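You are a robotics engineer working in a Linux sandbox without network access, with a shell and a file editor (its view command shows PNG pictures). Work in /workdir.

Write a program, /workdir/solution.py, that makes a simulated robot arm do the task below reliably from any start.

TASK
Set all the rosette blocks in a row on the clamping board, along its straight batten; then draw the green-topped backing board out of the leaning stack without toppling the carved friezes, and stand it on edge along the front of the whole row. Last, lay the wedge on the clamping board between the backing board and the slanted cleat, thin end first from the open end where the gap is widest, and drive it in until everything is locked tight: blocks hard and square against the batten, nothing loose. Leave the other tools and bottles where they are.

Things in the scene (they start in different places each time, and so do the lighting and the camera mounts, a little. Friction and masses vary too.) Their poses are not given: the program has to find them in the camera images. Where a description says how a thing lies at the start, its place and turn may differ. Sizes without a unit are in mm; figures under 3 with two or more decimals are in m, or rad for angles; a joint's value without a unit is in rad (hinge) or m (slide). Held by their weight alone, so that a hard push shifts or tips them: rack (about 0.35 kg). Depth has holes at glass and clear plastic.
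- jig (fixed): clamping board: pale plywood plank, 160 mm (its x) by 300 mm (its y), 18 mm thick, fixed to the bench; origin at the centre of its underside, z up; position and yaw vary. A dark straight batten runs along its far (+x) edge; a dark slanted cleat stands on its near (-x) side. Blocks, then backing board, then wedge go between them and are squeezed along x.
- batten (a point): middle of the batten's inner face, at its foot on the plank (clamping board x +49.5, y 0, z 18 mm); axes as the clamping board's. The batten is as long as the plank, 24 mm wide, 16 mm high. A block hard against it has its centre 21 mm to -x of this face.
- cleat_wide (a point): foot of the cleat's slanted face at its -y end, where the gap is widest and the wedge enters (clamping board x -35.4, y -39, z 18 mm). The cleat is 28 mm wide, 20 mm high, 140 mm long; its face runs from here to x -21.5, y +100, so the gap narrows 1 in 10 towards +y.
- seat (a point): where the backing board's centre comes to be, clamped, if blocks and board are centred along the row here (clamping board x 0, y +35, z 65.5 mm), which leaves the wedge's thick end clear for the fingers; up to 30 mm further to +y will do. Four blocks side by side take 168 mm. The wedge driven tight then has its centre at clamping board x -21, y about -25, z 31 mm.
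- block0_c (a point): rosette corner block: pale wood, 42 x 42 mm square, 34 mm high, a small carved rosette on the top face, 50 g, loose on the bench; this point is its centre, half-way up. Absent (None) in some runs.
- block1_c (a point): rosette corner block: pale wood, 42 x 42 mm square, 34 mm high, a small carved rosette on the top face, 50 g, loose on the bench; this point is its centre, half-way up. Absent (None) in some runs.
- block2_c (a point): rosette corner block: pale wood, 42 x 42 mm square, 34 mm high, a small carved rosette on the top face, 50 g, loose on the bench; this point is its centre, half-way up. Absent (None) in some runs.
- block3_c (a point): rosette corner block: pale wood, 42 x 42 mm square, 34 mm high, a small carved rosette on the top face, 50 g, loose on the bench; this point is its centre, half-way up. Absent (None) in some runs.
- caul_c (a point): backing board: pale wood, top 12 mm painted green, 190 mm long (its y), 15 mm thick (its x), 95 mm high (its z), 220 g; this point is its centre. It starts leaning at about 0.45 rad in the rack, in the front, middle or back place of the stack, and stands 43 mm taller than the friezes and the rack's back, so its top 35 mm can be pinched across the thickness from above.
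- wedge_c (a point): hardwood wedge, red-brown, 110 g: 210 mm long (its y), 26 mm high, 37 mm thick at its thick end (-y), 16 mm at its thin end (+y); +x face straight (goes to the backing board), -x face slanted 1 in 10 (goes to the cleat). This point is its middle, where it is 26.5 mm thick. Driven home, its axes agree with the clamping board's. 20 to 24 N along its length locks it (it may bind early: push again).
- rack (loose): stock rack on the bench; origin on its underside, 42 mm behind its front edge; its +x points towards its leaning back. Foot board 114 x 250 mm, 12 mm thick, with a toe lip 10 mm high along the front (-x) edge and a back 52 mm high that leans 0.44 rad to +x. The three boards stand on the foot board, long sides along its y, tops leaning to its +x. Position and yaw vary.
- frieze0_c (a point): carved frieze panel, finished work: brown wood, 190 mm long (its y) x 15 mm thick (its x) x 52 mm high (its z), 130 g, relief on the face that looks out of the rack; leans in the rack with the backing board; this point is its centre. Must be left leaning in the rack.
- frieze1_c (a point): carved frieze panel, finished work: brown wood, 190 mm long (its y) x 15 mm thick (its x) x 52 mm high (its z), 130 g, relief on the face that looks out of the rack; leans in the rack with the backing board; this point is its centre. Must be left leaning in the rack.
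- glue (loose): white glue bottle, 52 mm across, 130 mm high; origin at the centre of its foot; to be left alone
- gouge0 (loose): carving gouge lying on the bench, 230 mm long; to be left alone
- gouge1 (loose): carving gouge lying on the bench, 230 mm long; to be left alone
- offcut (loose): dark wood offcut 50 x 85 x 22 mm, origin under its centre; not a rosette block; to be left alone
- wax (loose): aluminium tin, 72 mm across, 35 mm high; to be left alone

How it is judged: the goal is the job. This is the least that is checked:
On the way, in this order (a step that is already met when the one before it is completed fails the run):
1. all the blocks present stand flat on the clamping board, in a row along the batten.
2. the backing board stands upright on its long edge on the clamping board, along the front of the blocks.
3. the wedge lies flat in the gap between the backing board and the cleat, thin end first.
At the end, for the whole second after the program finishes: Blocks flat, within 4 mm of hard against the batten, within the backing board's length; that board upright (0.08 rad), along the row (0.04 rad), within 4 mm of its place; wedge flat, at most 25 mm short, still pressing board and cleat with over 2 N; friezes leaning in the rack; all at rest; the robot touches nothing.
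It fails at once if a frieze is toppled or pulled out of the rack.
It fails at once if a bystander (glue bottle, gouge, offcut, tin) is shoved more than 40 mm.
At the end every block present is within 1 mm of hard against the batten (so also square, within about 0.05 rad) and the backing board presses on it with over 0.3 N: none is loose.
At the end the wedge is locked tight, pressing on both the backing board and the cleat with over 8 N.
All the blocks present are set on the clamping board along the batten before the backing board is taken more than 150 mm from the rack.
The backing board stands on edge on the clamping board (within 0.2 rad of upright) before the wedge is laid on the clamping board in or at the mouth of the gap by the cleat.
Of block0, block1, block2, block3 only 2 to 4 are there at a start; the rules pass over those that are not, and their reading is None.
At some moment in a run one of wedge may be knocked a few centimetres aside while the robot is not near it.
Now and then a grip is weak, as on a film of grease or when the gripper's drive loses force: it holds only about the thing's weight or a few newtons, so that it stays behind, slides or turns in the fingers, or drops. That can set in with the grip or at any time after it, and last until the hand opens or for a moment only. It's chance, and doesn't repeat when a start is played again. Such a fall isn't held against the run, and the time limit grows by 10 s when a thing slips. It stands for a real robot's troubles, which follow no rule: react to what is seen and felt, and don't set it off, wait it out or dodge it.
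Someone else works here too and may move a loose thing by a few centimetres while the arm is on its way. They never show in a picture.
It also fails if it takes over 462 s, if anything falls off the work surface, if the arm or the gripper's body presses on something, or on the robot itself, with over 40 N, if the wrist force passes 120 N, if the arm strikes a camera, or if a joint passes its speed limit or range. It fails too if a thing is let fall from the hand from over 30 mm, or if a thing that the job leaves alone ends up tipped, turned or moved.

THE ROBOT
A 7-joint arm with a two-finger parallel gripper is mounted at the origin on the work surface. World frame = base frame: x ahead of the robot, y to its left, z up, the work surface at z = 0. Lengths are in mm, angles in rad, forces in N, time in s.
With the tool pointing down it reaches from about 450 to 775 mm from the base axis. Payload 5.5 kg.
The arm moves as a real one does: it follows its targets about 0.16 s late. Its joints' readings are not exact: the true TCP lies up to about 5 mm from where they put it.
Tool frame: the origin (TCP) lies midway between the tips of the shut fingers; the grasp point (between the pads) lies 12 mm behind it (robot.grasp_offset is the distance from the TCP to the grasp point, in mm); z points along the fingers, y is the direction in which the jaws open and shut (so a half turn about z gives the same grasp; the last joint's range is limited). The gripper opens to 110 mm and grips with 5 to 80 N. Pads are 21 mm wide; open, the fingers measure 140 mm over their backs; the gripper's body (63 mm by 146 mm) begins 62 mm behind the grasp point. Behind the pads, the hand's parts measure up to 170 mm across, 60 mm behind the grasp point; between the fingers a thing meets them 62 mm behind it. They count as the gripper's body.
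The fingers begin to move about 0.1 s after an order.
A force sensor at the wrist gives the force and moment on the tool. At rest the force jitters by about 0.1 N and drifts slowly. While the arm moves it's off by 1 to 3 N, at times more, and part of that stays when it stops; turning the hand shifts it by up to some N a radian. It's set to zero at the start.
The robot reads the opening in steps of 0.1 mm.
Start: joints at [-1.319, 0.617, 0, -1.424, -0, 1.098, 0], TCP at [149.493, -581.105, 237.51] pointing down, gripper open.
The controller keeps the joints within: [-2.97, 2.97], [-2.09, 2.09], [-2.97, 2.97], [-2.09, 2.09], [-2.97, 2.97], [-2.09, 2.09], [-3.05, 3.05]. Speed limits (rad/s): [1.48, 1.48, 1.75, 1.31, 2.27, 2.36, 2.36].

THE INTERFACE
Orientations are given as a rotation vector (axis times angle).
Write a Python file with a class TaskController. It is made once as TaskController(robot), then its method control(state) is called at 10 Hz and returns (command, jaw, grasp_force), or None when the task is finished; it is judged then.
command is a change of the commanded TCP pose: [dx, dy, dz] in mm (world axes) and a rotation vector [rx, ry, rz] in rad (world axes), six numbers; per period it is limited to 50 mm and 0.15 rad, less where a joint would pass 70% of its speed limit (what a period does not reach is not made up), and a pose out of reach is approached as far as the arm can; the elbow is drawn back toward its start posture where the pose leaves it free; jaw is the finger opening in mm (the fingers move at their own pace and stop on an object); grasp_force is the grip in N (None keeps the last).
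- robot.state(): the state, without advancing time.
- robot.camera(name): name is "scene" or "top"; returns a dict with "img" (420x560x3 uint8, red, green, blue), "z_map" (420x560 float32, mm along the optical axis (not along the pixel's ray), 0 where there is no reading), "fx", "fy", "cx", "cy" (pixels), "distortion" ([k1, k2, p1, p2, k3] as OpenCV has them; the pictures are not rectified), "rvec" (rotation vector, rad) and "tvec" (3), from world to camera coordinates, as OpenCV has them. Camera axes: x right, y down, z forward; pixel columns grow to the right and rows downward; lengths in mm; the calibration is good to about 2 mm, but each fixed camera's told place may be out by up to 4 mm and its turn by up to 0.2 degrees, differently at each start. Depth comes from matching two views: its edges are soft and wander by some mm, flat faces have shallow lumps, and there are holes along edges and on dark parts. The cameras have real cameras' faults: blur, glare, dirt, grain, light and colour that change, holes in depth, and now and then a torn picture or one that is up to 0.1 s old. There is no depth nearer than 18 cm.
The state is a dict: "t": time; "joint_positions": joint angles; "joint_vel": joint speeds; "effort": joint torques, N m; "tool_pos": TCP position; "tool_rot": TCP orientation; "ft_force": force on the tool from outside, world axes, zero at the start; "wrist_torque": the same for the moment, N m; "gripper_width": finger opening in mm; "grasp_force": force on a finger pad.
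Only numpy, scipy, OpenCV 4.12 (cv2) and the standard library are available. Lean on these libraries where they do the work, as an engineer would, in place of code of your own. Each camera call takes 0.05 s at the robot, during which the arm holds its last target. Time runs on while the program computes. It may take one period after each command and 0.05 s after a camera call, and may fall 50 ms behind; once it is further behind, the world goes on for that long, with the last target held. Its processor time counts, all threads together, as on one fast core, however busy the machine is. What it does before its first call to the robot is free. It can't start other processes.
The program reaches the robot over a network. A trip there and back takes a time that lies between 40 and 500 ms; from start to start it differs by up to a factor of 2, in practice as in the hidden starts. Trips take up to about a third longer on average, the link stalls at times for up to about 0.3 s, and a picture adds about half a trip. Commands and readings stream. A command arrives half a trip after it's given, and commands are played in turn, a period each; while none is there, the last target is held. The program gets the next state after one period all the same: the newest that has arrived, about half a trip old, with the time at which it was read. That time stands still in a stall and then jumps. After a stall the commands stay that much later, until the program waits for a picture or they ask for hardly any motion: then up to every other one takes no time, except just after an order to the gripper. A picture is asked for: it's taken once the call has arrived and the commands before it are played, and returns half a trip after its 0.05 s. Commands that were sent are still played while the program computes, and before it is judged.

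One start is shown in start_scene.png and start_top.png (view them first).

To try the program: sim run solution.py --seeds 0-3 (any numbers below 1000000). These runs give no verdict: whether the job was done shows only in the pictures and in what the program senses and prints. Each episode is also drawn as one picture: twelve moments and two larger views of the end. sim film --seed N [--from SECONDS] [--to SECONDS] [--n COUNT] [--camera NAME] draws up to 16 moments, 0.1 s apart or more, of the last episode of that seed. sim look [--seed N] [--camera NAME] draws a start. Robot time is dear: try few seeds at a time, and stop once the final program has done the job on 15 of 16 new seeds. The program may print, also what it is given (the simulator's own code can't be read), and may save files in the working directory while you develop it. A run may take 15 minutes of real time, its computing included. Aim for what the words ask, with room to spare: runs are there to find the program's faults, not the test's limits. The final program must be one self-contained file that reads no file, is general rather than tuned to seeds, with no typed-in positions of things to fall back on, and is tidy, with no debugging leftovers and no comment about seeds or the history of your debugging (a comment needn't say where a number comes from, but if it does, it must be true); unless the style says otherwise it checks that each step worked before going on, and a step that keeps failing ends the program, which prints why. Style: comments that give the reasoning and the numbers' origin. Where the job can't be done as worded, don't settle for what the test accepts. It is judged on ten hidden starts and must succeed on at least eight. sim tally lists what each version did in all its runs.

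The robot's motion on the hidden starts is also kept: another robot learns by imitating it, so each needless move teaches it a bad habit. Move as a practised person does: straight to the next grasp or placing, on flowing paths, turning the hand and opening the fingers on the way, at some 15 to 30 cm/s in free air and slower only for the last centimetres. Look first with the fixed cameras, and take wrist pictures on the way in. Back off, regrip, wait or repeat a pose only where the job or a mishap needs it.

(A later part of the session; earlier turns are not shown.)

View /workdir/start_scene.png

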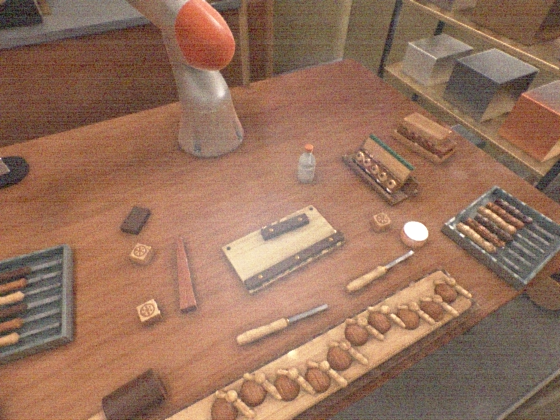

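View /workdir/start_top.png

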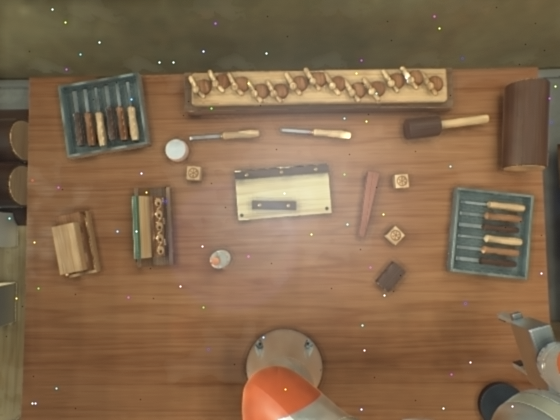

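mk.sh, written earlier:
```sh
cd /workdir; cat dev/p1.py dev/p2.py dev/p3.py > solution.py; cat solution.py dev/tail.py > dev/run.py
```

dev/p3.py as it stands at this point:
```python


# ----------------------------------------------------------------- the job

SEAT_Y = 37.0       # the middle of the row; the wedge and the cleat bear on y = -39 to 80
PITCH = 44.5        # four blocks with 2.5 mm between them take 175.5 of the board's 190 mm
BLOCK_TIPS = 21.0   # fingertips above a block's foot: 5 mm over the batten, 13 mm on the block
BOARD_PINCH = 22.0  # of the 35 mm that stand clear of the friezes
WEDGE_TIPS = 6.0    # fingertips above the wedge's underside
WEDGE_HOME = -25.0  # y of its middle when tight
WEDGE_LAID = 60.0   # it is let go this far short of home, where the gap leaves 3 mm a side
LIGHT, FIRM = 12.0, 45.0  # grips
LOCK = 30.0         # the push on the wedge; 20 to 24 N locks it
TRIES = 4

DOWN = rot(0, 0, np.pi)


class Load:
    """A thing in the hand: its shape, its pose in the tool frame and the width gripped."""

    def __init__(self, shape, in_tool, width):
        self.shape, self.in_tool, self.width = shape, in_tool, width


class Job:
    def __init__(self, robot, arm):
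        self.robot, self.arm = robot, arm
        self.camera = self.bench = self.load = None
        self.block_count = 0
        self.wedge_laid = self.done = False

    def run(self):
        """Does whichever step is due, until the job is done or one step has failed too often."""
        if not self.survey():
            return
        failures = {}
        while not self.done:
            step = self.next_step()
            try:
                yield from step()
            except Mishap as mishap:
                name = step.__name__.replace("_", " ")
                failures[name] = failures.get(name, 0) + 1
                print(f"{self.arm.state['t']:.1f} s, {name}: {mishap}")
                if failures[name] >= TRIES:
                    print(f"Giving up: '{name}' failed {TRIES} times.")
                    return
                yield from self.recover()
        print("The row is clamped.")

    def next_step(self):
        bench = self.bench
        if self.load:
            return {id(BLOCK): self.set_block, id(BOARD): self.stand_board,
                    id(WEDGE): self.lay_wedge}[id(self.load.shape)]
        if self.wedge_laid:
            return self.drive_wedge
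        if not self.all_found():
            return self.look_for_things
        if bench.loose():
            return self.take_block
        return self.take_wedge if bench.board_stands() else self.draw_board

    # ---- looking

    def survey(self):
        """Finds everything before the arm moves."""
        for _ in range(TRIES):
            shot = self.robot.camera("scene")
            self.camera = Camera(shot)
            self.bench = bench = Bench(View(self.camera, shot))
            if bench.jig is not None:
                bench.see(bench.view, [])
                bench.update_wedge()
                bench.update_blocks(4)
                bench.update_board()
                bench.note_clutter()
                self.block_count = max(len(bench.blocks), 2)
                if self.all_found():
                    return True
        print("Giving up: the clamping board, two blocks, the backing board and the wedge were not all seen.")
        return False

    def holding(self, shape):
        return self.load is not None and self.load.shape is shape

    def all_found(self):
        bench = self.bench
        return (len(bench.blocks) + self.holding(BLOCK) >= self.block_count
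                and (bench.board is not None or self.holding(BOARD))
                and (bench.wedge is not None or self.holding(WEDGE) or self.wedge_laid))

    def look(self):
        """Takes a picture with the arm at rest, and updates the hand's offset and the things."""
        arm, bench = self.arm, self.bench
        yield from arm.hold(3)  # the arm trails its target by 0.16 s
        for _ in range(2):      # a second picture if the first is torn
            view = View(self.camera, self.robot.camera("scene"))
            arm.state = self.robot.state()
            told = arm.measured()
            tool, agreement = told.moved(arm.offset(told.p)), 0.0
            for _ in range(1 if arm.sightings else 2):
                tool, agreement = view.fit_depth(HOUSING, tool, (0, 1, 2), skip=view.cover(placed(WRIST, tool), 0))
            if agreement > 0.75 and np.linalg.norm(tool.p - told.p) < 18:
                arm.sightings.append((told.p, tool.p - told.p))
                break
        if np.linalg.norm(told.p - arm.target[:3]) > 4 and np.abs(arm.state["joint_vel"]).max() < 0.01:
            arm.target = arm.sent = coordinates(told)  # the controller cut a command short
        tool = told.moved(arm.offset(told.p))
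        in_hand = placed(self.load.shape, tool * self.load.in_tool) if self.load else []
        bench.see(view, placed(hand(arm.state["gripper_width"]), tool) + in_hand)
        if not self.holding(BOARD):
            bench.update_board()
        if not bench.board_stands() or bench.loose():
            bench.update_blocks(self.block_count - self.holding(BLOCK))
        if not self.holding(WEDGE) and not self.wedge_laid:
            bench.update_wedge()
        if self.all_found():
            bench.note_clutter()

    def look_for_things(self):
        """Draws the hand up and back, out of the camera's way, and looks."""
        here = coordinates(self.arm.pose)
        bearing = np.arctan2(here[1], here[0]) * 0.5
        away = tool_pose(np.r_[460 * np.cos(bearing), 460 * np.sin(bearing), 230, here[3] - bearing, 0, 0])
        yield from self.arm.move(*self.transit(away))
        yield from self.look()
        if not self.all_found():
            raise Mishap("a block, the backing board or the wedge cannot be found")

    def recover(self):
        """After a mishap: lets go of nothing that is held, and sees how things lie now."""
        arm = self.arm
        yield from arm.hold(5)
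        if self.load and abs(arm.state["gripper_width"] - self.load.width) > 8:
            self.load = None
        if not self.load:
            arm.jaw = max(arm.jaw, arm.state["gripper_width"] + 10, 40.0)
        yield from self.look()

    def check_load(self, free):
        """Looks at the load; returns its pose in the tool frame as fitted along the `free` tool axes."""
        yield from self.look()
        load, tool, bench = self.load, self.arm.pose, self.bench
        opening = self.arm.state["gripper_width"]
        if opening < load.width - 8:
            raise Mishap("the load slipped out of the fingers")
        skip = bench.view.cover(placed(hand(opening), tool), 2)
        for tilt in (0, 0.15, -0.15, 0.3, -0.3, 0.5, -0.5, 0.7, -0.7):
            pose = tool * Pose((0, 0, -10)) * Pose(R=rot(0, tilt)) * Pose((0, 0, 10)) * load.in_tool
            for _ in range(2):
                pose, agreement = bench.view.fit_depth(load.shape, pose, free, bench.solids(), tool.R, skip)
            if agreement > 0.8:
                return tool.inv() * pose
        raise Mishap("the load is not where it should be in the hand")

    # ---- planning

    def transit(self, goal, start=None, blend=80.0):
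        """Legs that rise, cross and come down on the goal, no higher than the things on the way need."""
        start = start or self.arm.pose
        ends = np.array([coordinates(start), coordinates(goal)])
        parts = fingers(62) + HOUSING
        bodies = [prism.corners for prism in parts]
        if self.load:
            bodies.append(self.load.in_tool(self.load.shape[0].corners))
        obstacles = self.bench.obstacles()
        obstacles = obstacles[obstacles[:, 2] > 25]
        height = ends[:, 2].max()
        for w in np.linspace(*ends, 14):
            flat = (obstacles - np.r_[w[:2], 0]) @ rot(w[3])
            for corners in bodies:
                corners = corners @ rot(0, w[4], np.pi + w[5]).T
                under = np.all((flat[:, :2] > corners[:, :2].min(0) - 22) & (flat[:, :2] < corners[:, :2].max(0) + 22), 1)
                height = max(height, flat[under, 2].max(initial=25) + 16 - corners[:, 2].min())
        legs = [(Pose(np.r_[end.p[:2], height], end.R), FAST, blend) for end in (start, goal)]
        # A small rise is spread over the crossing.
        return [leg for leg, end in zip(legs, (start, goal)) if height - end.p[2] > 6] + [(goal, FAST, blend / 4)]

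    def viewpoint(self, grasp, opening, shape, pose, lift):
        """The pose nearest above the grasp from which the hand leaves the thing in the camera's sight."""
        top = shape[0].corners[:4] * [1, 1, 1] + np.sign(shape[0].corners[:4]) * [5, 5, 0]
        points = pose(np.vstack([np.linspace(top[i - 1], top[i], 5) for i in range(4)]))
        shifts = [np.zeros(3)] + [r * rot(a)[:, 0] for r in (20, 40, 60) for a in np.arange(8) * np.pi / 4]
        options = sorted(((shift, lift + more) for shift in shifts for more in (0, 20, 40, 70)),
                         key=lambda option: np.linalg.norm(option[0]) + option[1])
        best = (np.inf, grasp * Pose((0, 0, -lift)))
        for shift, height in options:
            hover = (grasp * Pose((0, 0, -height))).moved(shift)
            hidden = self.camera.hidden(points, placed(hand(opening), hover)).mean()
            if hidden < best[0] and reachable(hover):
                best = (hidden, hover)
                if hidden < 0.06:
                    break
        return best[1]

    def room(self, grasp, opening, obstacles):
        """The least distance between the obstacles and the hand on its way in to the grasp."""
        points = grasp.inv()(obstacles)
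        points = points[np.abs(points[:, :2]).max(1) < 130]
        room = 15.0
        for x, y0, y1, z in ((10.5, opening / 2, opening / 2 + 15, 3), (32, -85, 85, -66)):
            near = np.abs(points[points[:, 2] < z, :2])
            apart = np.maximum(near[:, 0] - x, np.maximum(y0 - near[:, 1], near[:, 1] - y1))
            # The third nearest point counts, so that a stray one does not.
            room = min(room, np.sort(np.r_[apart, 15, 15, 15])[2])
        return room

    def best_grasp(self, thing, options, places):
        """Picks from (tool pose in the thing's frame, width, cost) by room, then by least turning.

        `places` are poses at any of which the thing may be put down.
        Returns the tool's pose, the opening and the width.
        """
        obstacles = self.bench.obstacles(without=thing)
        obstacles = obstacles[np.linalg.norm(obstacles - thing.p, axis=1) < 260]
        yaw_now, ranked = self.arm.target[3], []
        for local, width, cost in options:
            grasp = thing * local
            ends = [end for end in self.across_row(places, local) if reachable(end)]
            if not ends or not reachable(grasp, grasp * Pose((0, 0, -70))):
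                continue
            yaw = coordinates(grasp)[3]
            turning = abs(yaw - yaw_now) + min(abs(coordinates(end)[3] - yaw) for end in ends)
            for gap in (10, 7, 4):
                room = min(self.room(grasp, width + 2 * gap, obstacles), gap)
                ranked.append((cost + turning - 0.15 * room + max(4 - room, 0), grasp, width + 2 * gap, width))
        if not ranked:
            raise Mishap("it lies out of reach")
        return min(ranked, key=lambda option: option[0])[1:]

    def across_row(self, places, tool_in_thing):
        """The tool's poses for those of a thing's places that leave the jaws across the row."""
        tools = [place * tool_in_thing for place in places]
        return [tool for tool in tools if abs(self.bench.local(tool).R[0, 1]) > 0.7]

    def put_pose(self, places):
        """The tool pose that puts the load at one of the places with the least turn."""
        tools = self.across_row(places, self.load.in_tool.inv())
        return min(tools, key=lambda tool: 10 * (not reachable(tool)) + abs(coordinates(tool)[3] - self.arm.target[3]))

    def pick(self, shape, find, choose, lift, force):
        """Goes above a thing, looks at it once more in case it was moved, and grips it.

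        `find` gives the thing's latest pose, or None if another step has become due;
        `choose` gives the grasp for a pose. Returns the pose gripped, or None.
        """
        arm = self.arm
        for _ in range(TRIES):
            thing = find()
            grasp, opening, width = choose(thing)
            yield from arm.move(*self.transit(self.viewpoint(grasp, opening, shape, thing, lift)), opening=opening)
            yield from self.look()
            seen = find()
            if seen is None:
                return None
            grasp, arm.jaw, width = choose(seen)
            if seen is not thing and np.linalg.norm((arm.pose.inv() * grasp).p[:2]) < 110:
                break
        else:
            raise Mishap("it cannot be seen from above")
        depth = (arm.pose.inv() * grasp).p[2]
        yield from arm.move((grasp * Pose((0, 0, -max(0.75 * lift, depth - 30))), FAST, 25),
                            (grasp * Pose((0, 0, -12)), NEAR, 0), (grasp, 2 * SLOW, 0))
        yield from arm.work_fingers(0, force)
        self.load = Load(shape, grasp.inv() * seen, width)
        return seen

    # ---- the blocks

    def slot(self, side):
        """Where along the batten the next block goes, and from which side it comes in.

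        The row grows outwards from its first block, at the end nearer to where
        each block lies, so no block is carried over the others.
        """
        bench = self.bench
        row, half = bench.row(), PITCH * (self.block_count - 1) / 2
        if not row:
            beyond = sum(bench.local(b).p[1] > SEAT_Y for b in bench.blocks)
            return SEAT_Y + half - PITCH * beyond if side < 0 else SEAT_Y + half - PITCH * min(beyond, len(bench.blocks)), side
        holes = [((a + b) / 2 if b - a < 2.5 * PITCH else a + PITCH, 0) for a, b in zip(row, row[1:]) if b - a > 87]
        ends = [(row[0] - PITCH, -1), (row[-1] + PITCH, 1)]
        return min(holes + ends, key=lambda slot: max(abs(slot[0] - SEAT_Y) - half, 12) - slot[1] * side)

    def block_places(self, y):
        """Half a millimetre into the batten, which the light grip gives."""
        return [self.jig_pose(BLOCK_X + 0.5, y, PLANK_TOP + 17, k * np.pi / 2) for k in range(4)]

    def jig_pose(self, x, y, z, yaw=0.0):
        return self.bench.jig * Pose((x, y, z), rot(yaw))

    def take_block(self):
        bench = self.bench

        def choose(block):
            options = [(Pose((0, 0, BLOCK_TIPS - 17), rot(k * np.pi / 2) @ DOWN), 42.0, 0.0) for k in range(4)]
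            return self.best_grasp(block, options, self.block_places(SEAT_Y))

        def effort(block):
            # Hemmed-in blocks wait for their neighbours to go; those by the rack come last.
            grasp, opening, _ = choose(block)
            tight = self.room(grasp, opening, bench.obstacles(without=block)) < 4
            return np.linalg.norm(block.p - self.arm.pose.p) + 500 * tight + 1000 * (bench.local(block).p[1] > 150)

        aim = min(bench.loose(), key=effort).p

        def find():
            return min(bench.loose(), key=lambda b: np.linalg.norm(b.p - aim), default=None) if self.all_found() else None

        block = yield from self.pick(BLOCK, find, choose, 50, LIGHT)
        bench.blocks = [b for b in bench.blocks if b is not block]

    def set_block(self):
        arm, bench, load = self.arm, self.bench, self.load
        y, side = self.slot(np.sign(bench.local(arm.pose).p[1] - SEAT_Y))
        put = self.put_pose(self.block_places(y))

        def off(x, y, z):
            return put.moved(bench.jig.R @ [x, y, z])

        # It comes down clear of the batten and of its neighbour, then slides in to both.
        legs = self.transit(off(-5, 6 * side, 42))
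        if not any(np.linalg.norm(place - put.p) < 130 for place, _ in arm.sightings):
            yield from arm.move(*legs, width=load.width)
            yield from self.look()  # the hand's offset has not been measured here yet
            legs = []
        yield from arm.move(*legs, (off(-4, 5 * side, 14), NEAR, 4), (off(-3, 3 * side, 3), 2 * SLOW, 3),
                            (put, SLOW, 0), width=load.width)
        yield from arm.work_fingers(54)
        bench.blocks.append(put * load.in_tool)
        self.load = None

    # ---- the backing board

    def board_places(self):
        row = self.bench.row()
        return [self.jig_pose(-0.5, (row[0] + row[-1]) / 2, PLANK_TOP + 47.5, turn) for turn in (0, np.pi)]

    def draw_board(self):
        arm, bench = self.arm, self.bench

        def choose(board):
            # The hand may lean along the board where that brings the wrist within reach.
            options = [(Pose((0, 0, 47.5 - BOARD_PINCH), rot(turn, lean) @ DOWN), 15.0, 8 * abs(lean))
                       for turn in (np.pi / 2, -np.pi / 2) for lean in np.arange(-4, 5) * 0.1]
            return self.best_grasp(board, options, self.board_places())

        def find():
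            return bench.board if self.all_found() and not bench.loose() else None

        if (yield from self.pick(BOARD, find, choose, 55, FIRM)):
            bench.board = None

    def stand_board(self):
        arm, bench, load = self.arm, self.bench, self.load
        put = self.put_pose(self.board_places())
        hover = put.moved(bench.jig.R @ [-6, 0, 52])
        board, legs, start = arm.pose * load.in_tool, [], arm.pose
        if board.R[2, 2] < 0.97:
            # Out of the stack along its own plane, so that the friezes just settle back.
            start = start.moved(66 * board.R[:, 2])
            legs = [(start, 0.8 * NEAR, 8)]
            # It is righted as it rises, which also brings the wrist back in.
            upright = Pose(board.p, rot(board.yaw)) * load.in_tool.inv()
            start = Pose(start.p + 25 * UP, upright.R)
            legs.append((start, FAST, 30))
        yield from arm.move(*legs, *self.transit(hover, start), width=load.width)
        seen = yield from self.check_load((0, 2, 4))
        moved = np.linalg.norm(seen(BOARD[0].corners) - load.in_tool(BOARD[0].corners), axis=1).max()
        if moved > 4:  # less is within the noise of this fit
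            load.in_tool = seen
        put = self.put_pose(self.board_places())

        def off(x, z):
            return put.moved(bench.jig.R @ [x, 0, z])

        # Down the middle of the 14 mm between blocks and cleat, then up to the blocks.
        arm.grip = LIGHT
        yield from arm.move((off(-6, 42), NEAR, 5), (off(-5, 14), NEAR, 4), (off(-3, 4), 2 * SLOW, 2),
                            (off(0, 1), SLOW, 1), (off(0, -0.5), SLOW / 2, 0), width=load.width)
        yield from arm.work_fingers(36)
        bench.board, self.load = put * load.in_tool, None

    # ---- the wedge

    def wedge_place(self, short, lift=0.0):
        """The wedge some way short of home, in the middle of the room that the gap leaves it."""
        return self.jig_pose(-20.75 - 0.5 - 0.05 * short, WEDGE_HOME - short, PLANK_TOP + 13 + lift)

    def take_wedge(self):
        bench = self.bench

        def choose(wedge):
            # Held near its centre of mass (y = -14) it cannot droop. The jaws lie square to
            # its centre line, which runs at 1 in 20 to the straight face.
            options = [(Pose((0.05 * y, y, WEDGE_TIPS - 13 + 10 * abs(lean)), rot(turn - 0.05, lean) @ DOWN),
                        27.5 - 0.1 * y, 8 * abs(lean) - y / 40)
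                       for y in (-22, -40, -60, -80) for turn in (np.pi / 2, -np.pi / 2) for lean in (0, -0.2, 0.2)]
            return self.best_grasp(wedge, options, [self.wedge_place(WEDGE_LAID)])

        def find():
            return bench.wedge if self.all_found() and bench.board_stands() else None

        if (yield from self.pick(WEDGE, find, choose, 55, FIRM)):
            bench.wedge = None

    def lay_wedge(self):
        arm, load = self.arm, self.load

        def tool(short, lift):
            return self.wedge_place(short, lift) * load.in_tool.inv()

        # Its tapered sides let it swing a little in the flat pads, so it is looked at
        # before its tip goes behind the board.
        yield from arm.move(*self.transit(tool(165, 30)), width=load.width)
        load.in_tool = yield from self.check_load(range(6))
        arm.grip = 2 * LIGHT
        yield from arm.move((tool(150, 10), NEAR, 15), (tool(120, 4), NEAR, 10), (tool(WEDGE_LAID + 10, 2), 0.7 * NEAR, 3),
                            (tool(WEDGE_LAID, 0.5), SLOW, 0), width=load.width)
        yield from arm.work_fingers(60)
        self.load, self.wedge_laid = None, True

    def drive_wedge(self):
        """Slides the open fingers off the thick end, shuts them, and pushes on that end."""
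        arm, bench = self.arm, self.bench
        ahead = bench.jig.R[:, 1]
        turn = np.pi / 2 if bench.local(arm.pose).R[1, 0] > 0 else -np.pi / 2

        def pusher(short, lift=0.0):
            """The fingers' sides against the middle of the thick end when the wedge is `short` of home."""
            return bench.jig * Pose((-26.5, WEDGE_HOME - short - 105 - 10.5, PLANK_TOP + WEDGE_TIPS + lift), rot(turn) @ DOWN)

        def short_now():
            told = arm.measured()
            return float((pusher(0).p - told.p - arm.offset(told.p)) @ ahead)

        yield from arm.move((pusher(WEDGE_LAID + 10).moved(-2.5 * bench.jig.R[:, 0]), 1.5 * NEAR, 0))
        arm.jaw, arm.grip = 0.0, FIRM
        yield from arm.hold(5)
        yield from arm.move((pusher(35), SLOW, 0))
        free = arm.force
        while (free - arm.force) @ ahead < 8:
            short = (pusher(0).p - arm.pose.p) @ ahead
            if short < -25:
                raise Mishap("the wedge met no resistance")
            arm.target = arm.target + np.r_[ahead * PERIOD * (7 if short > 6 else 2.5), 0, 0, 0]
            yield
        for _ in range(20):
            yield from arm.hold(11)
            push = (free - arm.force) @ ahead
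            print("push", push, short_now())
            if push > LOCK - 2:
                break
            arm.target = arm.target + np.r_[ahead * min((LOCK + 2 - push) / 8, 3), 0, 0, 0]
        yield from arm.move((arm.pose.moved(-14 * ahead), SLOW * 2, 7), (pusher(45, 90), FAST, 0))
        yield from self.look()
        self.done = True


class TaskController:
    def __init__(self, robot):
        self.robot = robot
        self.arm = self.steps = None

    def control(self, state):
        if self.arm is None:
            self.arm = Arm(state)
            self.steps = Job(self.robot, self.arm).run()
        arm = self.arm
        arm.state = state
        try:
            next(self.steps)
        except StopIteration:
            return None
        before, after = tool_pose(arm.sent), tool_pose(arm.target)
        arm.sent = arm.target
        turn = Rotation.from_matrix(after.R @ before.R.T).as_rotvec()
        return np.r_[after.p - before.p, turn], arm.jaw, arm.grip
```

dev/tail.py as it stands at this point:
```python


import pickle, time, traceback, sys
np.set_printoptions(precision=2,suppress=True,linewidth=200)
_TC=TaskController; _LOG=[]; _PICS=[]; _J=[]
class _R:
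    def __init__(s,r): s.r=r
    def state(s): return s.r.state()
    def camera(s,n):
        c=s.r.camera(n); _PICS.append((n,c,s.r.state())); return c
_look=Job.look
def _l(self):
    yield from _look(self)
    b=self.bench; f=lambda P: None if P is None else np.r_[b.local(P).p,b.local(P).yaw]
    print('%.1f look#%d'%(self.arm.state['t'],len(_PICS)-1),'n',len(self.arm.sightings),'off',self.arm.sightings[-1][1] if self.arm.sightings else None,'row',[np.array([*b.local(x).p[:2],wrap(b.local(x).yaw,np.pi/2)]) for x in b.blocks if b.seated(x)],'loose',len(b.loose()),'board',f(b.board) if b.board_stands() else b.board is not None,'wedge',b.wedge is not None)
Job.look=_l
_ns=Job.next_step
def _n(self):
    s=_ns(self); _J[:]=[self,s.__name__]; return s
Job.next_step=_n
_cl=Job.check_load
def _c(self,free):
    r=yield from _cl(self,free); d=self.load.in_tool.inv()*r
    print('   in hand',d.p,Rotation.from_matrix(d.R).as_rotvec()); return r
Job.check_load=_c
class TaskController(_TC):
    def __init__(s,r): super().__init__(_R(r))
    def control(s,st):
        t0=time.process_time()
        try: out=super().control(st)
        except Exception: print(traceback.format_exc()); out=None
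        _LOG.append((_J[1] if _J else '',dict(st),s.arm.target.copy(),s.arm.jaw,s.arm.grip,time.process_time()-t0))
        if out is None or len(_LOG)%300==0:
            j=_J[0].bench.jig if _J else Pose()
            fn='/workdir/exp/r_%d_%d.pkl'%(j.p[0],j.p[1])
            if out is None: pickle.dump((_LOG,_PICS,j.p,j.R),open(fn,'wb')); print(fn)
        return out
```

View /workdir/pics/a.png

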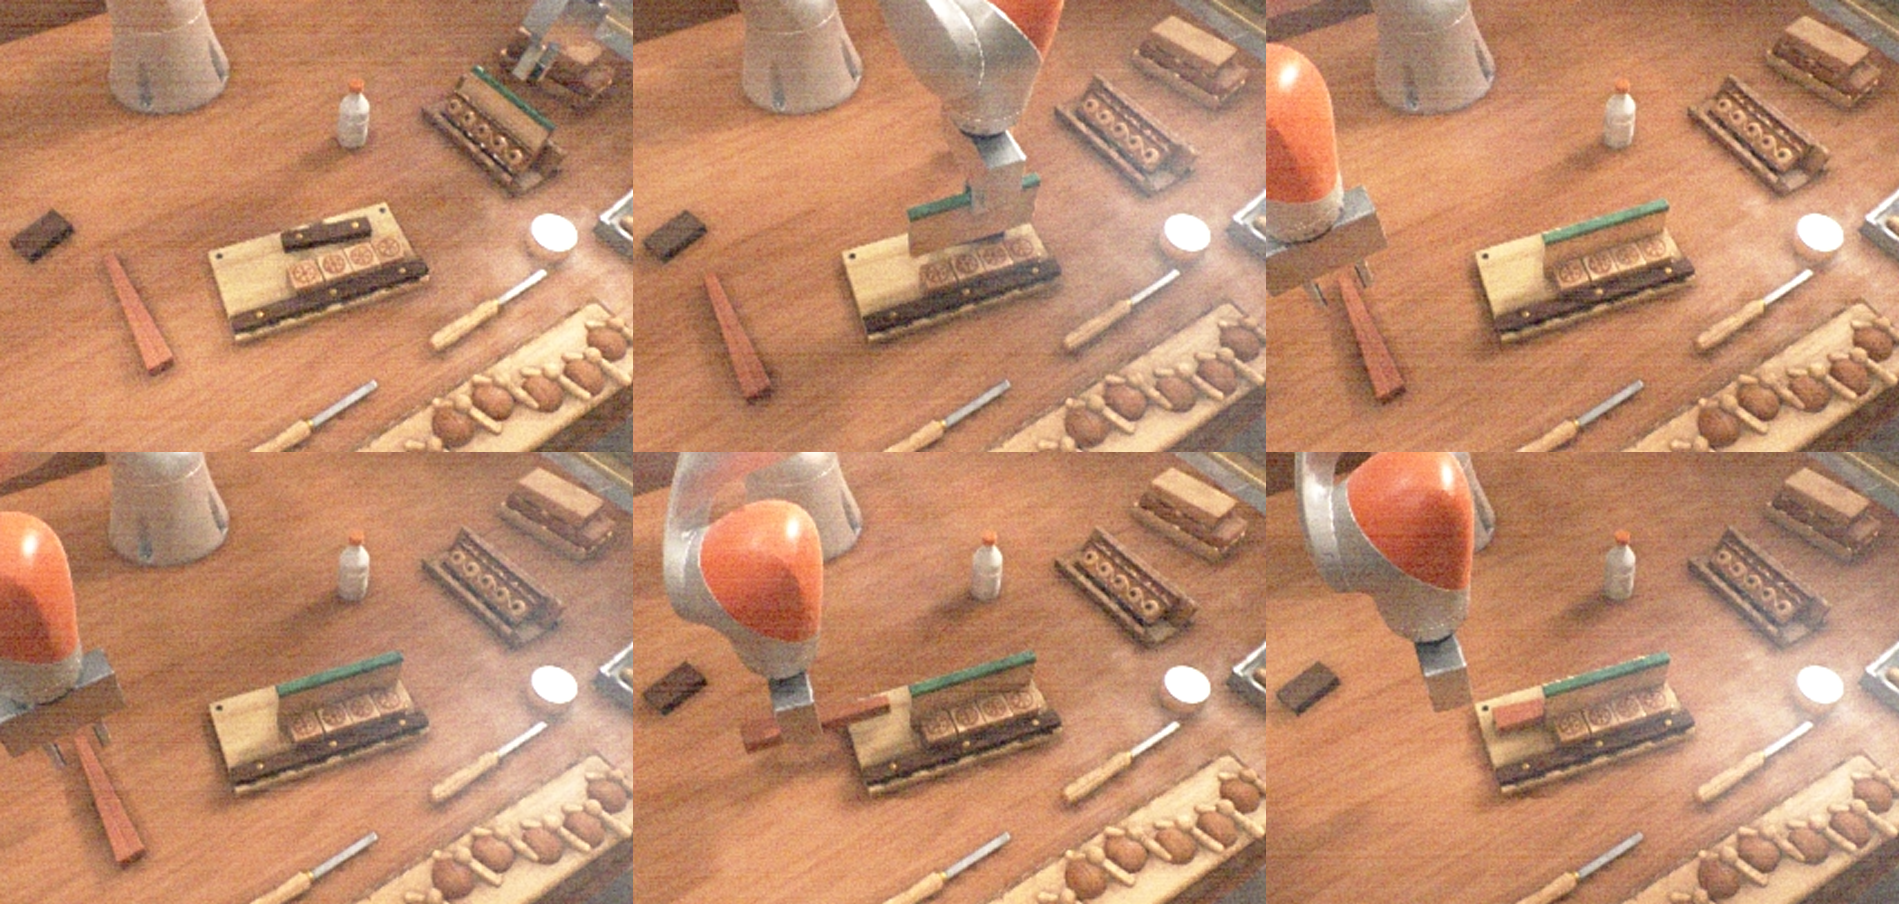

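```bash
cd /workdir; python3 - <<'E'
s=open('dev/p3.py').read()
s=s.replace("self.check_load(range(6))","self.check_load((0, 1, 2, 4, 5))")
s=s.replace('''        if not bench.board_stands() or bench.loose():
            bench.update_blocks(self.block_count - self.holding(BLOCK))''','''        bench.update_blocks(self.block_count - self.holding(BLOCK))''')
s=s.replace('''        if bench.loose():
            return self.take_block
        return self.take_wedge if bench.board_stands() else self.draw_board''','''        if bench.board_stands():
            return self.take_wedge
        return self.take_block if bench.loose() else self.draw_board''')
s=s.replace("LOCK = 30.0","LOCK = 32.0")
open('dev/p3.py','w').write(s)
s=open('dev/tail.py').read()
s=s.replace("            if out is None: pickle","""            if out is None:
                a=[(l[1]['t'],l[1]['grasp_force'],l[4],l[1]['gripper_width'],l[3],l[0]) for l in _LOG]
                print('weak',[(round(x[0],1),x[5],round(x[1])) for i,x in enumerate(a) if i>14 and all(y[4]==0 and y[2]==x[2] for y in a[i-14:i+1]) and x[3]>5 and x[1]<.7*x[2]][:6])
                for nm in ('take_block','set_block','draw_board','stand_board','take_wedge','lay_wedge'):
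                    F=np.array([l[1]['ft_force'] for l in _LOG]); I=[i for i,l in enumerate(_LOG) if l[0]==nm and i>5]
                    if I: print(nm,np.abs(F[I]-F[np.array(I)-5]).max(0).round(),end=' ')
            if out is None: pickle""")
open('dev/tail.py','w').write(s)
E
sh dev/mk.sh; sim run dev/run.py --seeds 1-4 | sed 's/array//g'
```

```text
seed 1: ran (58.16 s, 0.9 s of it while the program computed)
  peaks (forces smoothed over 0.04 s; joint_speed as a share of its limit): {'wrist_N': 35.28, 'joint_speed': 0.5}
  printed:
    4.9 look#1 n 1 off [ 3.23 -0.22 -3.77] row [] loose 2 board True wedge True
    9.2 look#2 n 2 off [ 1.43 -1.84 -4.52] row [] loose 1 board True wedge True
    13.7 look#3 n 3 off [ 0.05 -2.39 -3.96] row [([28.9 , 15.05, -0.02])] loose 1 board True wedge True
    22.2 look#4 n 4 off [ 0.58 -3.69 -6.68] row [([28.36, 15.25, -0.03]), ([28.62, 60.79,  0.01])] loose 0 board True wedge True
    28.5 look#5 n 5 off [ 2.1  -1.11 -4.86] row [([28.13, 14.98,  0.  ]), ([28.76, 60.4 ,  0.02])] loose 0 board False wedge True
       in hand [-0.    0.44 -1.94] [ 0.01 -0.   -0.  ]
    34.1 look#6 n 6 off [ 3.17 -0.5  -3.51] row [([29.72, 14.75, -0.03]), ([29.05, 60.86,  0.  ])] loose 0 board [-1.62 38.35 65.5   0.02] wedge True
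    39.4 look#7 n 7 off [ 1.67 -0.46 -4.01] row [([29.71, 15.04, -0.04]), ([29.  , 60.79,  0.01])] loose 0 board [-1.94 38.46 65.5   0.02] wedge False
       in hand [-0.04  1.14  1.  ] [-0.01  0.    0.01]
    push 21.10236162969165 -1.0350814306983778
    push 34.047842939615634 -1.575681191889935
    56.5 look#8 n 8 off [ 2.72 -0.55 -3.88] row [([29.54, 15.12, -0.03]), ([29.58, 61.01,  0.  ])] loose 0 board [-0.15 38.92 65.5   0.  ] wedge False
    The row is clamped.
    weak []
    take_block [11.  5.  6.] set_block [3. 4. 4.] draw_board [11.  6.  6.] stand_board [3. 4. 4.] take_wedge [ 4.  4. 22.] lay_wedge [ 3. 12. 24.] /workdir/exp/r_527_-57.pkl
seed 2: ran (81.48 s, 4.27 s of it while the program computed)
  peaks (forces smoothed over 0.04 s; joint_speed as a share of its limit): {'wrist_N': 18.34, 'joint_speed': 0.51}; upsets: ['block0 was moved 19 mm at 3.5 s', 'wedge knocked at 41.0 s']
  printed:
    4.7 look#1 n 1 off [-0.45  5.74 -3.84] row [] loose 4 board True wedge True
    10.0 look#2 n 2 off [-3.1   6.35 -4.93] row [] loose 3 board True wedge True
    15.3 look#3 n 3 off [-0.86  5.87 -4.45] row [([28.78, 58.3 , -0.03])] loose 3 board True wedge True
    24.7 look#4 n 4 off [-0.54  5.91 -4.28] row [([28.51, 59.09, -0.  ]), ([29.12, 12.58, -0.01])] loose 2 board True wedge True
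    33.2 look#5 n 5 off [-4.23  5.37 -5.09] row [([28.59, 59.36, -0.01]), ([28.83, 11.54,  0.04]), ([ 28.7 , -32.96,   0.  ])] loose 1 board True wedge True
    41.7 look#6 n 6 off [-3.35  4.86 -5.92] row [([28.84, 57.78, -0.11]), ([28.95, 10.43, -0.  ]), ([ 29.16, -32.82,  -0.01]), ([ 29.43, 100.6 ,   0.02])] loose 0 board True wedge True
    48.1 look#7 n 7 off [-2.13  6.76 -4.76] row [([29.03, 57.58, -0.1 ]), ([29.12, 10.6 , -0.01]), ([ 29.1 , -32.89,  -0.  ]), ([ 29.24, 100.66,   0.01])] loose 0 board False wedge True
       in hand [-0.    5.59 -0.09] [ 0.02 -0.    0.  ]
    53.2 look#8 n 8 off [-0.5   5.99 -4.57] row [([28.74, 57.61, -0.08]), ([29.02, 10.99,  0.04]), ([ 28.81, -33.08,   0.01]), ([ 28.95, 100.7 ,   0.01])] loose 0 board [-2.14 35.   65.5  -3.13] wedge True
    54.6 look#9 n 9 off [-0.74  6.01 -4.29] row [([28.69, 57.64, -0.09]), ([28.96, 10.45, -0.03]), ([ 28.79, -33.06,  -0.  ]), ([ 29.03, 100.7 ,   0.01])] loose 0 board [-1.8  34.9  65.5  -3.13] wedge True
    56.0 look#10 n 10 off [-0.6   6.15 -4.26] row [([28.94, 58.8 ,  0.01]), ([28.94, 10.47, -0.02]), ([ 28.9 , -33.07,   0.02]), ([ 29.02, 100.69,   0.01])] loose 0 board [-2.04 35.07 65.5  -3.13] wedge True
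    57.5 look#11 n 11 off [-0.68  6.45 -4.37] row [([28.73, 57.6 , -0.09]), ([28.83, 10.59, -0.03]), ([ 28.81, -33.1 ,   0.01]), ([ 29.02, 100.64,   0.02])] loose 0 board [-1.91 34.22 65.5  -3.13] wedge True
    57.5 s, take wedge: it cannot be seen from above
    59.2 look#12 n 12 off [-0.49  6.43 -4.56] row [([28.77, 57.59, -0.08]), ([28.98, 10.64, -0.02]), ([ 28.85, -33.12,   0.01]), ([ 28.97, 100.7 ,   0.02])] loose 0 board [-1.59 33.29 65.5  -3.13] wedge True
    60.6 look#13 n 13 off [-0.96  6.09 -4.1 ] row [([28.77, 57.67, -0.08]), ([28.98, 10.45, -0.01]), ([ 28.84, -33.11,   0.02]), ([ 28.99, 100.71,   0.02])] loose 0 board [-1.85 35.1  65.5  -3.13] wedge True
    62.1 look#14 n 14 off [-1.1   6.06 -4.17] row [([28.65, 57.57, -0.09]), ([29.01, 10.34, -0.01]), ([ 28.81, -33.11,   0.01]), ([ 28.92, 100.67,   0.01])] loose 0 board [-2.2  34.98 65.5  -3.13] wedge True
    63.5 look#15 n 15 off [-0.54  6.31 -4.28] row [([28.66, 57.55, -0.09]), ([28.97, 10.52, -0.01]), ([ 28.81, -33.08,   0.  ]), ([ 29.06, 100.66,   0.02])] loose 0 board [-1.76 35.44 65.5  -3.12] wedge True
    64.9 look#16 n 16 off [-0.36  6.49 -4.16] row [([28.73, 57.63, -0.08]), ([29.02, 10.51, -0.01]), ([ 28.88, -33.1 ,   0.  ]), ([ 28.97, 100.75,   0.  ])] loose 0 board [-1.93 35.43 65.5  -3.14] wedge True
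    64.9 s, take wedge: it cannot be seen from above
    66.6 look#17 n 17 off [-0.24  6.43 -4.65] row [([28.86, 58.81,  0.  ]), ([28.92, 10.52, -0.01]), ([ 28.85, -33.06,   0.01]), ([ 28.96, 100.76,   0.  ])] loose 0 board [-1.5  35.12 65.5  -3.14] wedge True
    68.0 look#18 n 18 off [-0.7   6.01 -4.55] row [([28.69, 57.59, -0.08]), ([28.95, 10.5 , -0.01]), ([ 28.84, -33.02,   0.01]), ([ 28.97, 100.7 ,   0.02])] loose 0 board [-1.86 34.38 65.5  -3.13] wedge True
    69.5 look#19 n 19 off [-0.38  6.14 -4.23] row [([28.94, 58.86,  0.  ]), ([28.97, 10.52, -0.03]), ([ 28.82, -33.03,   0.  ]), ([ 28.95, 100.7 ,  -0.  ])] loose 0 board [-1.67 34.7  65.5  -3.13] wedge True
    70.9 look#20 n 20 off [-0.59  5.75 -4.56] row [([28.89, 58.81,  0.  ]), ([28.98, 10.52, -0.02]), ([ 28.87, -33.03,   0.02]), ([ 29.03, 100.69,   0.01])] loose 0 board [-1.82 35.19 65.5  -3.13] wedge True
    72.3 look#21 n 21 off [-0.68  6.11 -4.31] row [([28.75, 57.61, -0.08]), ([28.93, 10.58, -0.03]), ([ 28.82, -33.01,   0.  ]), ([ 28.97, 100.71,   0.01])] loose 0 board [-2.11 34.77 65.5  -3.13] wedge True
    72.3 s, take wedge: it cannot be seen from above
    74.1 look#22 n 22 off [-0.26  5.7  -4.73] row [([28.74, 57.62, -0.08]), ([28.98, 10.49, -0.02]), ([ 28.78, -33.03,   0.  ]), ([ 28.96, 100.68,   0.01])] loose 0 board [-2.09 34.79 65.5  -3.13] wedge True
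    75.4 look#23 n 23 off [-0.46  6.06 -4.35] row [([28.73, 57.66, -0.09]), ([29.05, 10.28, -0.  ]), ([ 28.85, -33.  ,   0.  ]), ([ 28.95, 100.74,   0.  ])] loose 0 board [-1.48 35.39 65.5  -3.13] wedge True
    76.9 look#24 n 24 off [-0.82  5.9  -4.23] row [([28.76, 57.7 , -0.09]), ([28.96, 10.36, -0.04]), ([ 28.78, -33.02,   0.01]), ([ 29.04, 100.8 ,   0.03])] loose 0 board [-1.8  34.95 65.5  -3.13] wedge True
    78.3 look#25 n 25 off [-0.23  6.32 -4.24] row [([28.77, 57.63, -0.08]), ([28.96, 10.46, -0.02]), ([ 28.85, -33.05,   0.01]), ([ 29.  , 100.72,   0.02])] loose 0 board [-1.42 34.86 65.5  -3.13] wedge True
    79.7 look#26 n 26 off [-0.64  5.73 -4.59] row [([28.7 , 57.57, -0.09]), ([28.96, 10.53, -0.03]), ([ 28.85, -33.03,   0.01]), ([ 29.  , 100.71,   0.01])] loose 0 board [-1.94 34.07 65.5  -3.14] wedge True
    79.7 s, take wedge: it cannot be seen from above
    Giving up: 'take wedge' failed 4 times.
    weak []
    take_block [15.  4.  7.] set_block [2. 4. 8.] draw_board [13.  6.  9.] stand_board [2. 2. 4.] take_wedge [ 6.  3. 19.] /workdir/exp/r_590_101.pkl
seed 3: ran (74.28 s, 1.65 s of it while the program computed)
  peaks (forces smoothed over 0.04 s; joint_speed as a share of its limit): {'wrist_N': 35.39, 'joint_speed': 0.53}; upsets: ['block0 was moved 25 mm at 2.9 s', 'wedge knocked at 33.8 s']
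  printed:
    4.8 look#1 n 1 off [ 3.23  2.85 -4.06] row [] loose 4 board True wedge True
    10.3 look#2 n 2 off [-0.85  1.16 -4.66] row [] loose 3 board True wedge True
    15.5 look#3 n 3 off [ 3.21  2.89 -4.07] row [([28.26, 59.54,  0.02])] loose 3 board True wedge True
    24.1 look#4 n 4 off [ 2.27  3.85 -4.4 ] row [([27.53, 60.24, -0.07]), ([28.39, 15.5 , -0.  ])] loose 2 board True wedge True
    32.2 look#5 n 5 off [-0.91  0.99 -5.36] row [([28.15, 60.39,  0.01]), ([28.81, 12.47, -0.02]), ([ 28.83, -29.73,   0.01])] loose 1 board True wedge True
    40.0 look#6 n 6 off [-0.63  0.63 -5.94] row [([28.34, 60.09, -0.02]), ([28.65, 12.57, -0.02]), ([ 28.87, -29.76,   0.01]), ([ 29.49, 106.79,   0.02])] loose 0 board True wedge True
    46.5 look#7 n 7 off [ 0.63  1.29 -5.53] row [([28.35, 59.83, -0.09]), ([28.76, 12.98, -0.02]), ([ 28.93, -29.77,  -0.01]), ([ 29.84, 105.25,   0.01])] loose 0 board False wedge True
       in hand [0.   3.22 1.92] [ 0.01 -0.   -0.  ]
    52.3 look#8 n 8 off [ 3.52  1.81 -4.42] row [([28.45, 59.92, -0.04]), ([28.92, 12.66, -0.04]), ([ 29.08, -29.82,   0.02]), ([ 29.31, 102.93,  -0.07])] loose 0 board [-3.26 37.21 65.5   0.01] wedge True
    56.5 look#9 n 9 off [ 2.48  1.97 -4.07] row [([28.39, 59.95, -0.05]), ([28.94, 12.6 , -0.01]), ([ 29.03, -29.72,   0.02]), ([ 29.41, 102.95,  -0.05])] loose 0 board [-2.8  36.86 65.5   0.01] wedge False
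       in hand [-1.02 -0.81 -0.6 ] [ 0.01 -0.    0.01]
    push 12.706469355110059 2.660357344117174
    push 20.090173629206 0.49223078746163035
    push 32.255013562710054 -0.4494058084596236
    72.6 look#10 n 10 off [ 2.11  2.13 -3.75] row [([29.08, 60.18, -0.03]), ([29.19, 12.79, -0.02]), ([ 29.19, -29.7 ,   0.01]), ([ 29.7 , 104.45,   0.04])] loose 0 board [-1.15 38.33 65.5   0.01] wedge False
    The row is clamped.
    weak []
    take_block [23.  9. 15.] set_block [2. 4. 4.] draw_board [15.  4. 10.] stand_board [2. 3. 3.] take_wedge [ 7.  5. 23.] lay_wedge [2. 2. 3.] /workdir/exp/r_510_101.pkl
seed 4: ran (72.54 s, 3.37 s of it while the program computed)
  peaks (forces smoothed over 0.04 s; joint_speed as a share of its limit): {'wrist_N': 20.71, 'joint_speed': 0.54}
  printed:
    5.1 look#1 n 1 off [-2.2   1.25 -4.82] row [] loose 3 board True wedge True
    10.7 look#2 n 2 off [-3.9   0.42 -6.24] row [] loose 2 board True wedge True
    15.6 look#3 n 3 off [-1.92  3.   -3.53] row [([27.9 , 36.4 , -0.05])] loose 2 board True wedge True
    23.4 look#4 n 4 off [-7.08  0.49 -6.01] row [([28.83, 33.7 ,  0.  ]), ([28.57, -7.92,  0.01])] loose 1 board True wedge True
    31.9 look#5 n 5 off [-6.29 -4.14 -4.23] row [([28.51, 33.91,  0.02]), ([28.54, -7.92,  0.  ]), ([28.  , 80.37, -0.04])] loose 0 board True wedge True
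    38.4 look#6 n 6 off [-1.98  1.55 -5.54] row [([28.72, 34.17,  0.04]), ([28.68, -7.83,  0.01]), ([28.7 , 79.46, -0.01])] loose 0 board False wedge True
       in hand [0.   2.7  0.41] [ 0.04 -0.   -0.  ]
    43.7 look#7 n 7 off [-1.25  2.46 -4.78] row [([28.9 , 34.  ,  0.03]), ([28.6 , -8.34,  0.03]), ([27.99, 80.56, -0.03])] loose 0 board [-2.79 36.07 65.5  -3.14] wedge True
    45.0 look#8 n 8 off [-0.49  1.87 -4.42] row [([28.85, 33.97,  0.03]), ([28.62, -8.3 ,  0.02]), ([28.12, 80.46, -0.04])] loose 0 board [-2.7  36.22 65.5  -3.14] wedge True
    46.6 look#9 n 9 off [-1.16  2.06 -4.53] row [([28.86, 33.94,  0.03]), ([28.54, -8.29,  0.03]), ([27.94, 80.48, -0.04])] loose 0 board [-2.13 36.18 65.5  -3.14] wedge True
    48.2 look#10 n 10 off [-1.26  1.46 -4.12] row [([28.84, 33.87,  0.04]), ([28.6 , -8.32,  0.03]), ([27.95, 80.57, -0.02])] loose 0 board [-2.62 35.69 65.5   3.14] wedge True
    48.2 s, take wedge: it cannot be seen from above
    49.9 look#11 n 11 off [-1.4   1.81 -4.13] row [([28.94, 33.97,  0.04]), ([28.63, -8.32,  0.03]), ([28.04, 80.52, -0.02])] loose 0 board [-2.75 36.05 65.5   3.14] wedge True
    51.3 look#12 n 12 off [-1.27  1.99 -4.18] row [([28.92, 33.99,  0.03]), ([28.7 , -8.31,  0.03]), ([28.03, 80.54, -0.03])] loose 0 board [-2.   35.86 65.5  -3.14] wedge True
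    52.8 look#13 n 13 off [-0.64  1.93 -4.11] row [([28.85, 33.97,  0.03]), ([28.62, -8.34,  0.03]), ([28.05, 80.51, -0.03])] loose 0 board [-2.51 35.56 65.5   3.14] wedge True
    54.2 look#14 n 14 off [-1.15  1.7  -4.36] row [([28.82, 34.03,  0.01]), ([28.64, -8.34,  0.03]), ([28.07, 80.54, -0.02])] loose 0 board [-2.67 36.79 65.5  -3.14] wedge True
    55.7 look#15 n 15 off [-1.42  1.87 -4.26] row [([28.9 , 33.95,  0.03]), ([28.55, -8.32,  0.04]), ([27.99, 80.53, -0.03])] loose 0 board [-2.41 36.52 65.5   3.14] wedge True
    55.7 s, take wedge: it cannot be seen from above
    57.4 look#16 n 16 off [-1.13  1.92 -4.31] row [([28.76, 33.89,  0.04]), ([28.53, -8.29,  0.03]), ([28.01, 80.55, -0.06])] loose 0 board [-2.89 36.03 65.5  -3.14] wedge True
    58.8 look#17 n 17 off [-1.46  1.86 -4.9 ] row [([28.87, 33.93,  0.04]), ([28.57, -8.3 ,  0.03]), ([28.02, 80.56, -0.01])] loose 0 board [-2.33 36.41 65.5   3.14] wedge True
    60.2 look#18 n 18 off [-1.13  2.   -4.37] row [([28.75, 33.91,  0.04]), ([28.47, -8.29,  0.03]), ([28.03, 80.55, -0.01])] loose 0 board [-2.35 36.39 65.5   3.14] wedge True
    61.7 look#19 n 19 off [-1.31  2.08 -4.43] row [([28.79, 33.95,  0.03]), ([28.49, -8.29,  0.02]), ([28.02, 80.49, -0.02])] loose 0 board [-2.25 35.99 65.5  -3.14] wedge True
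    63.2 look#20 n 20 off [-0.99  1.75 -4.27] row [([28.79, 33.96,  0.02]), ([28.48, -8.32,  0.02]), ([28.  , 80.51, -0.02])] loose 0 board [-2.59 36.39 65.5   3.14] wedge True
    63.2 s, take wedge: it cannot be seen from above
    64.9 look#21 n 21 off [-1.03  1.62 -4.88] row [([28.73, 33.95,  0.03]), ([28.53, -8.31,  0.03]), ([27.98, 80.49, -0.04])] loose 0 board [-2.53 35.72 65.5  -3.13] wedge True
    66.5 look#22 n 22 off [-1.13  1.9  -4.4 ] row [([28.77, 33.97,  0.03]), ([28.54, -8.28,  0.03]), ([28.08, 80.52, -0.03])] loose 0 board [-2.64 35.87 65.5   3.14] wedge True
    68.0 look#23 n 23 off [-0.9   2.18 -4.54] row [([28.88, 33.97,  0.03]), ([28.61, -8.31,  0.02]), ([27.97, 80.45, -0.03])] loose 0 board [-2.55 36.58 65.5   3.14] wedge True
    69.4 look#24 n 24 off [-1.1   2.27 -4.49] row [([28.93, 33.97,  0.04]), ([28.62, -8.32,  0.03]), ([28.02, 80.5 , -0.03])] loose 0 board [-2.27 35.8  65.5   3.14] wedge True
    70.8 look#25 n 25 off [-1.02  2.41 -4.22] row [([28.9 , 33.98,  0.03]), ([28.63, -8.31,  0.02]), ([28.08, 80.6 , -0.02])] loose 0 board [-2.24 35.66 65.5  -3.14] wedge True
    70.8 s, take wedge: it cannot be seen from above
    Giving up: 'take wedge' failed 4 times.
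    weak []
    take_block [15.  4.  7.] set_block [3. 3. 3.] draw_board [10.  5.  7.] stand_board [ 3.  8. 10.] take_wedge [ 7.  3. 22.] /workdir/exp/r_500_120.pkl
seed 1 drawn, picture: /workdir/pics/film_19_1.png
seed 2 drawn, picture: /workdir/pics/film_19_2.png
seed 3 drawn, picture: /workdir/pics/film_19_3.png
seed 4 drawn, picture: /workdir/pics/film_19_4.png
4 run
```

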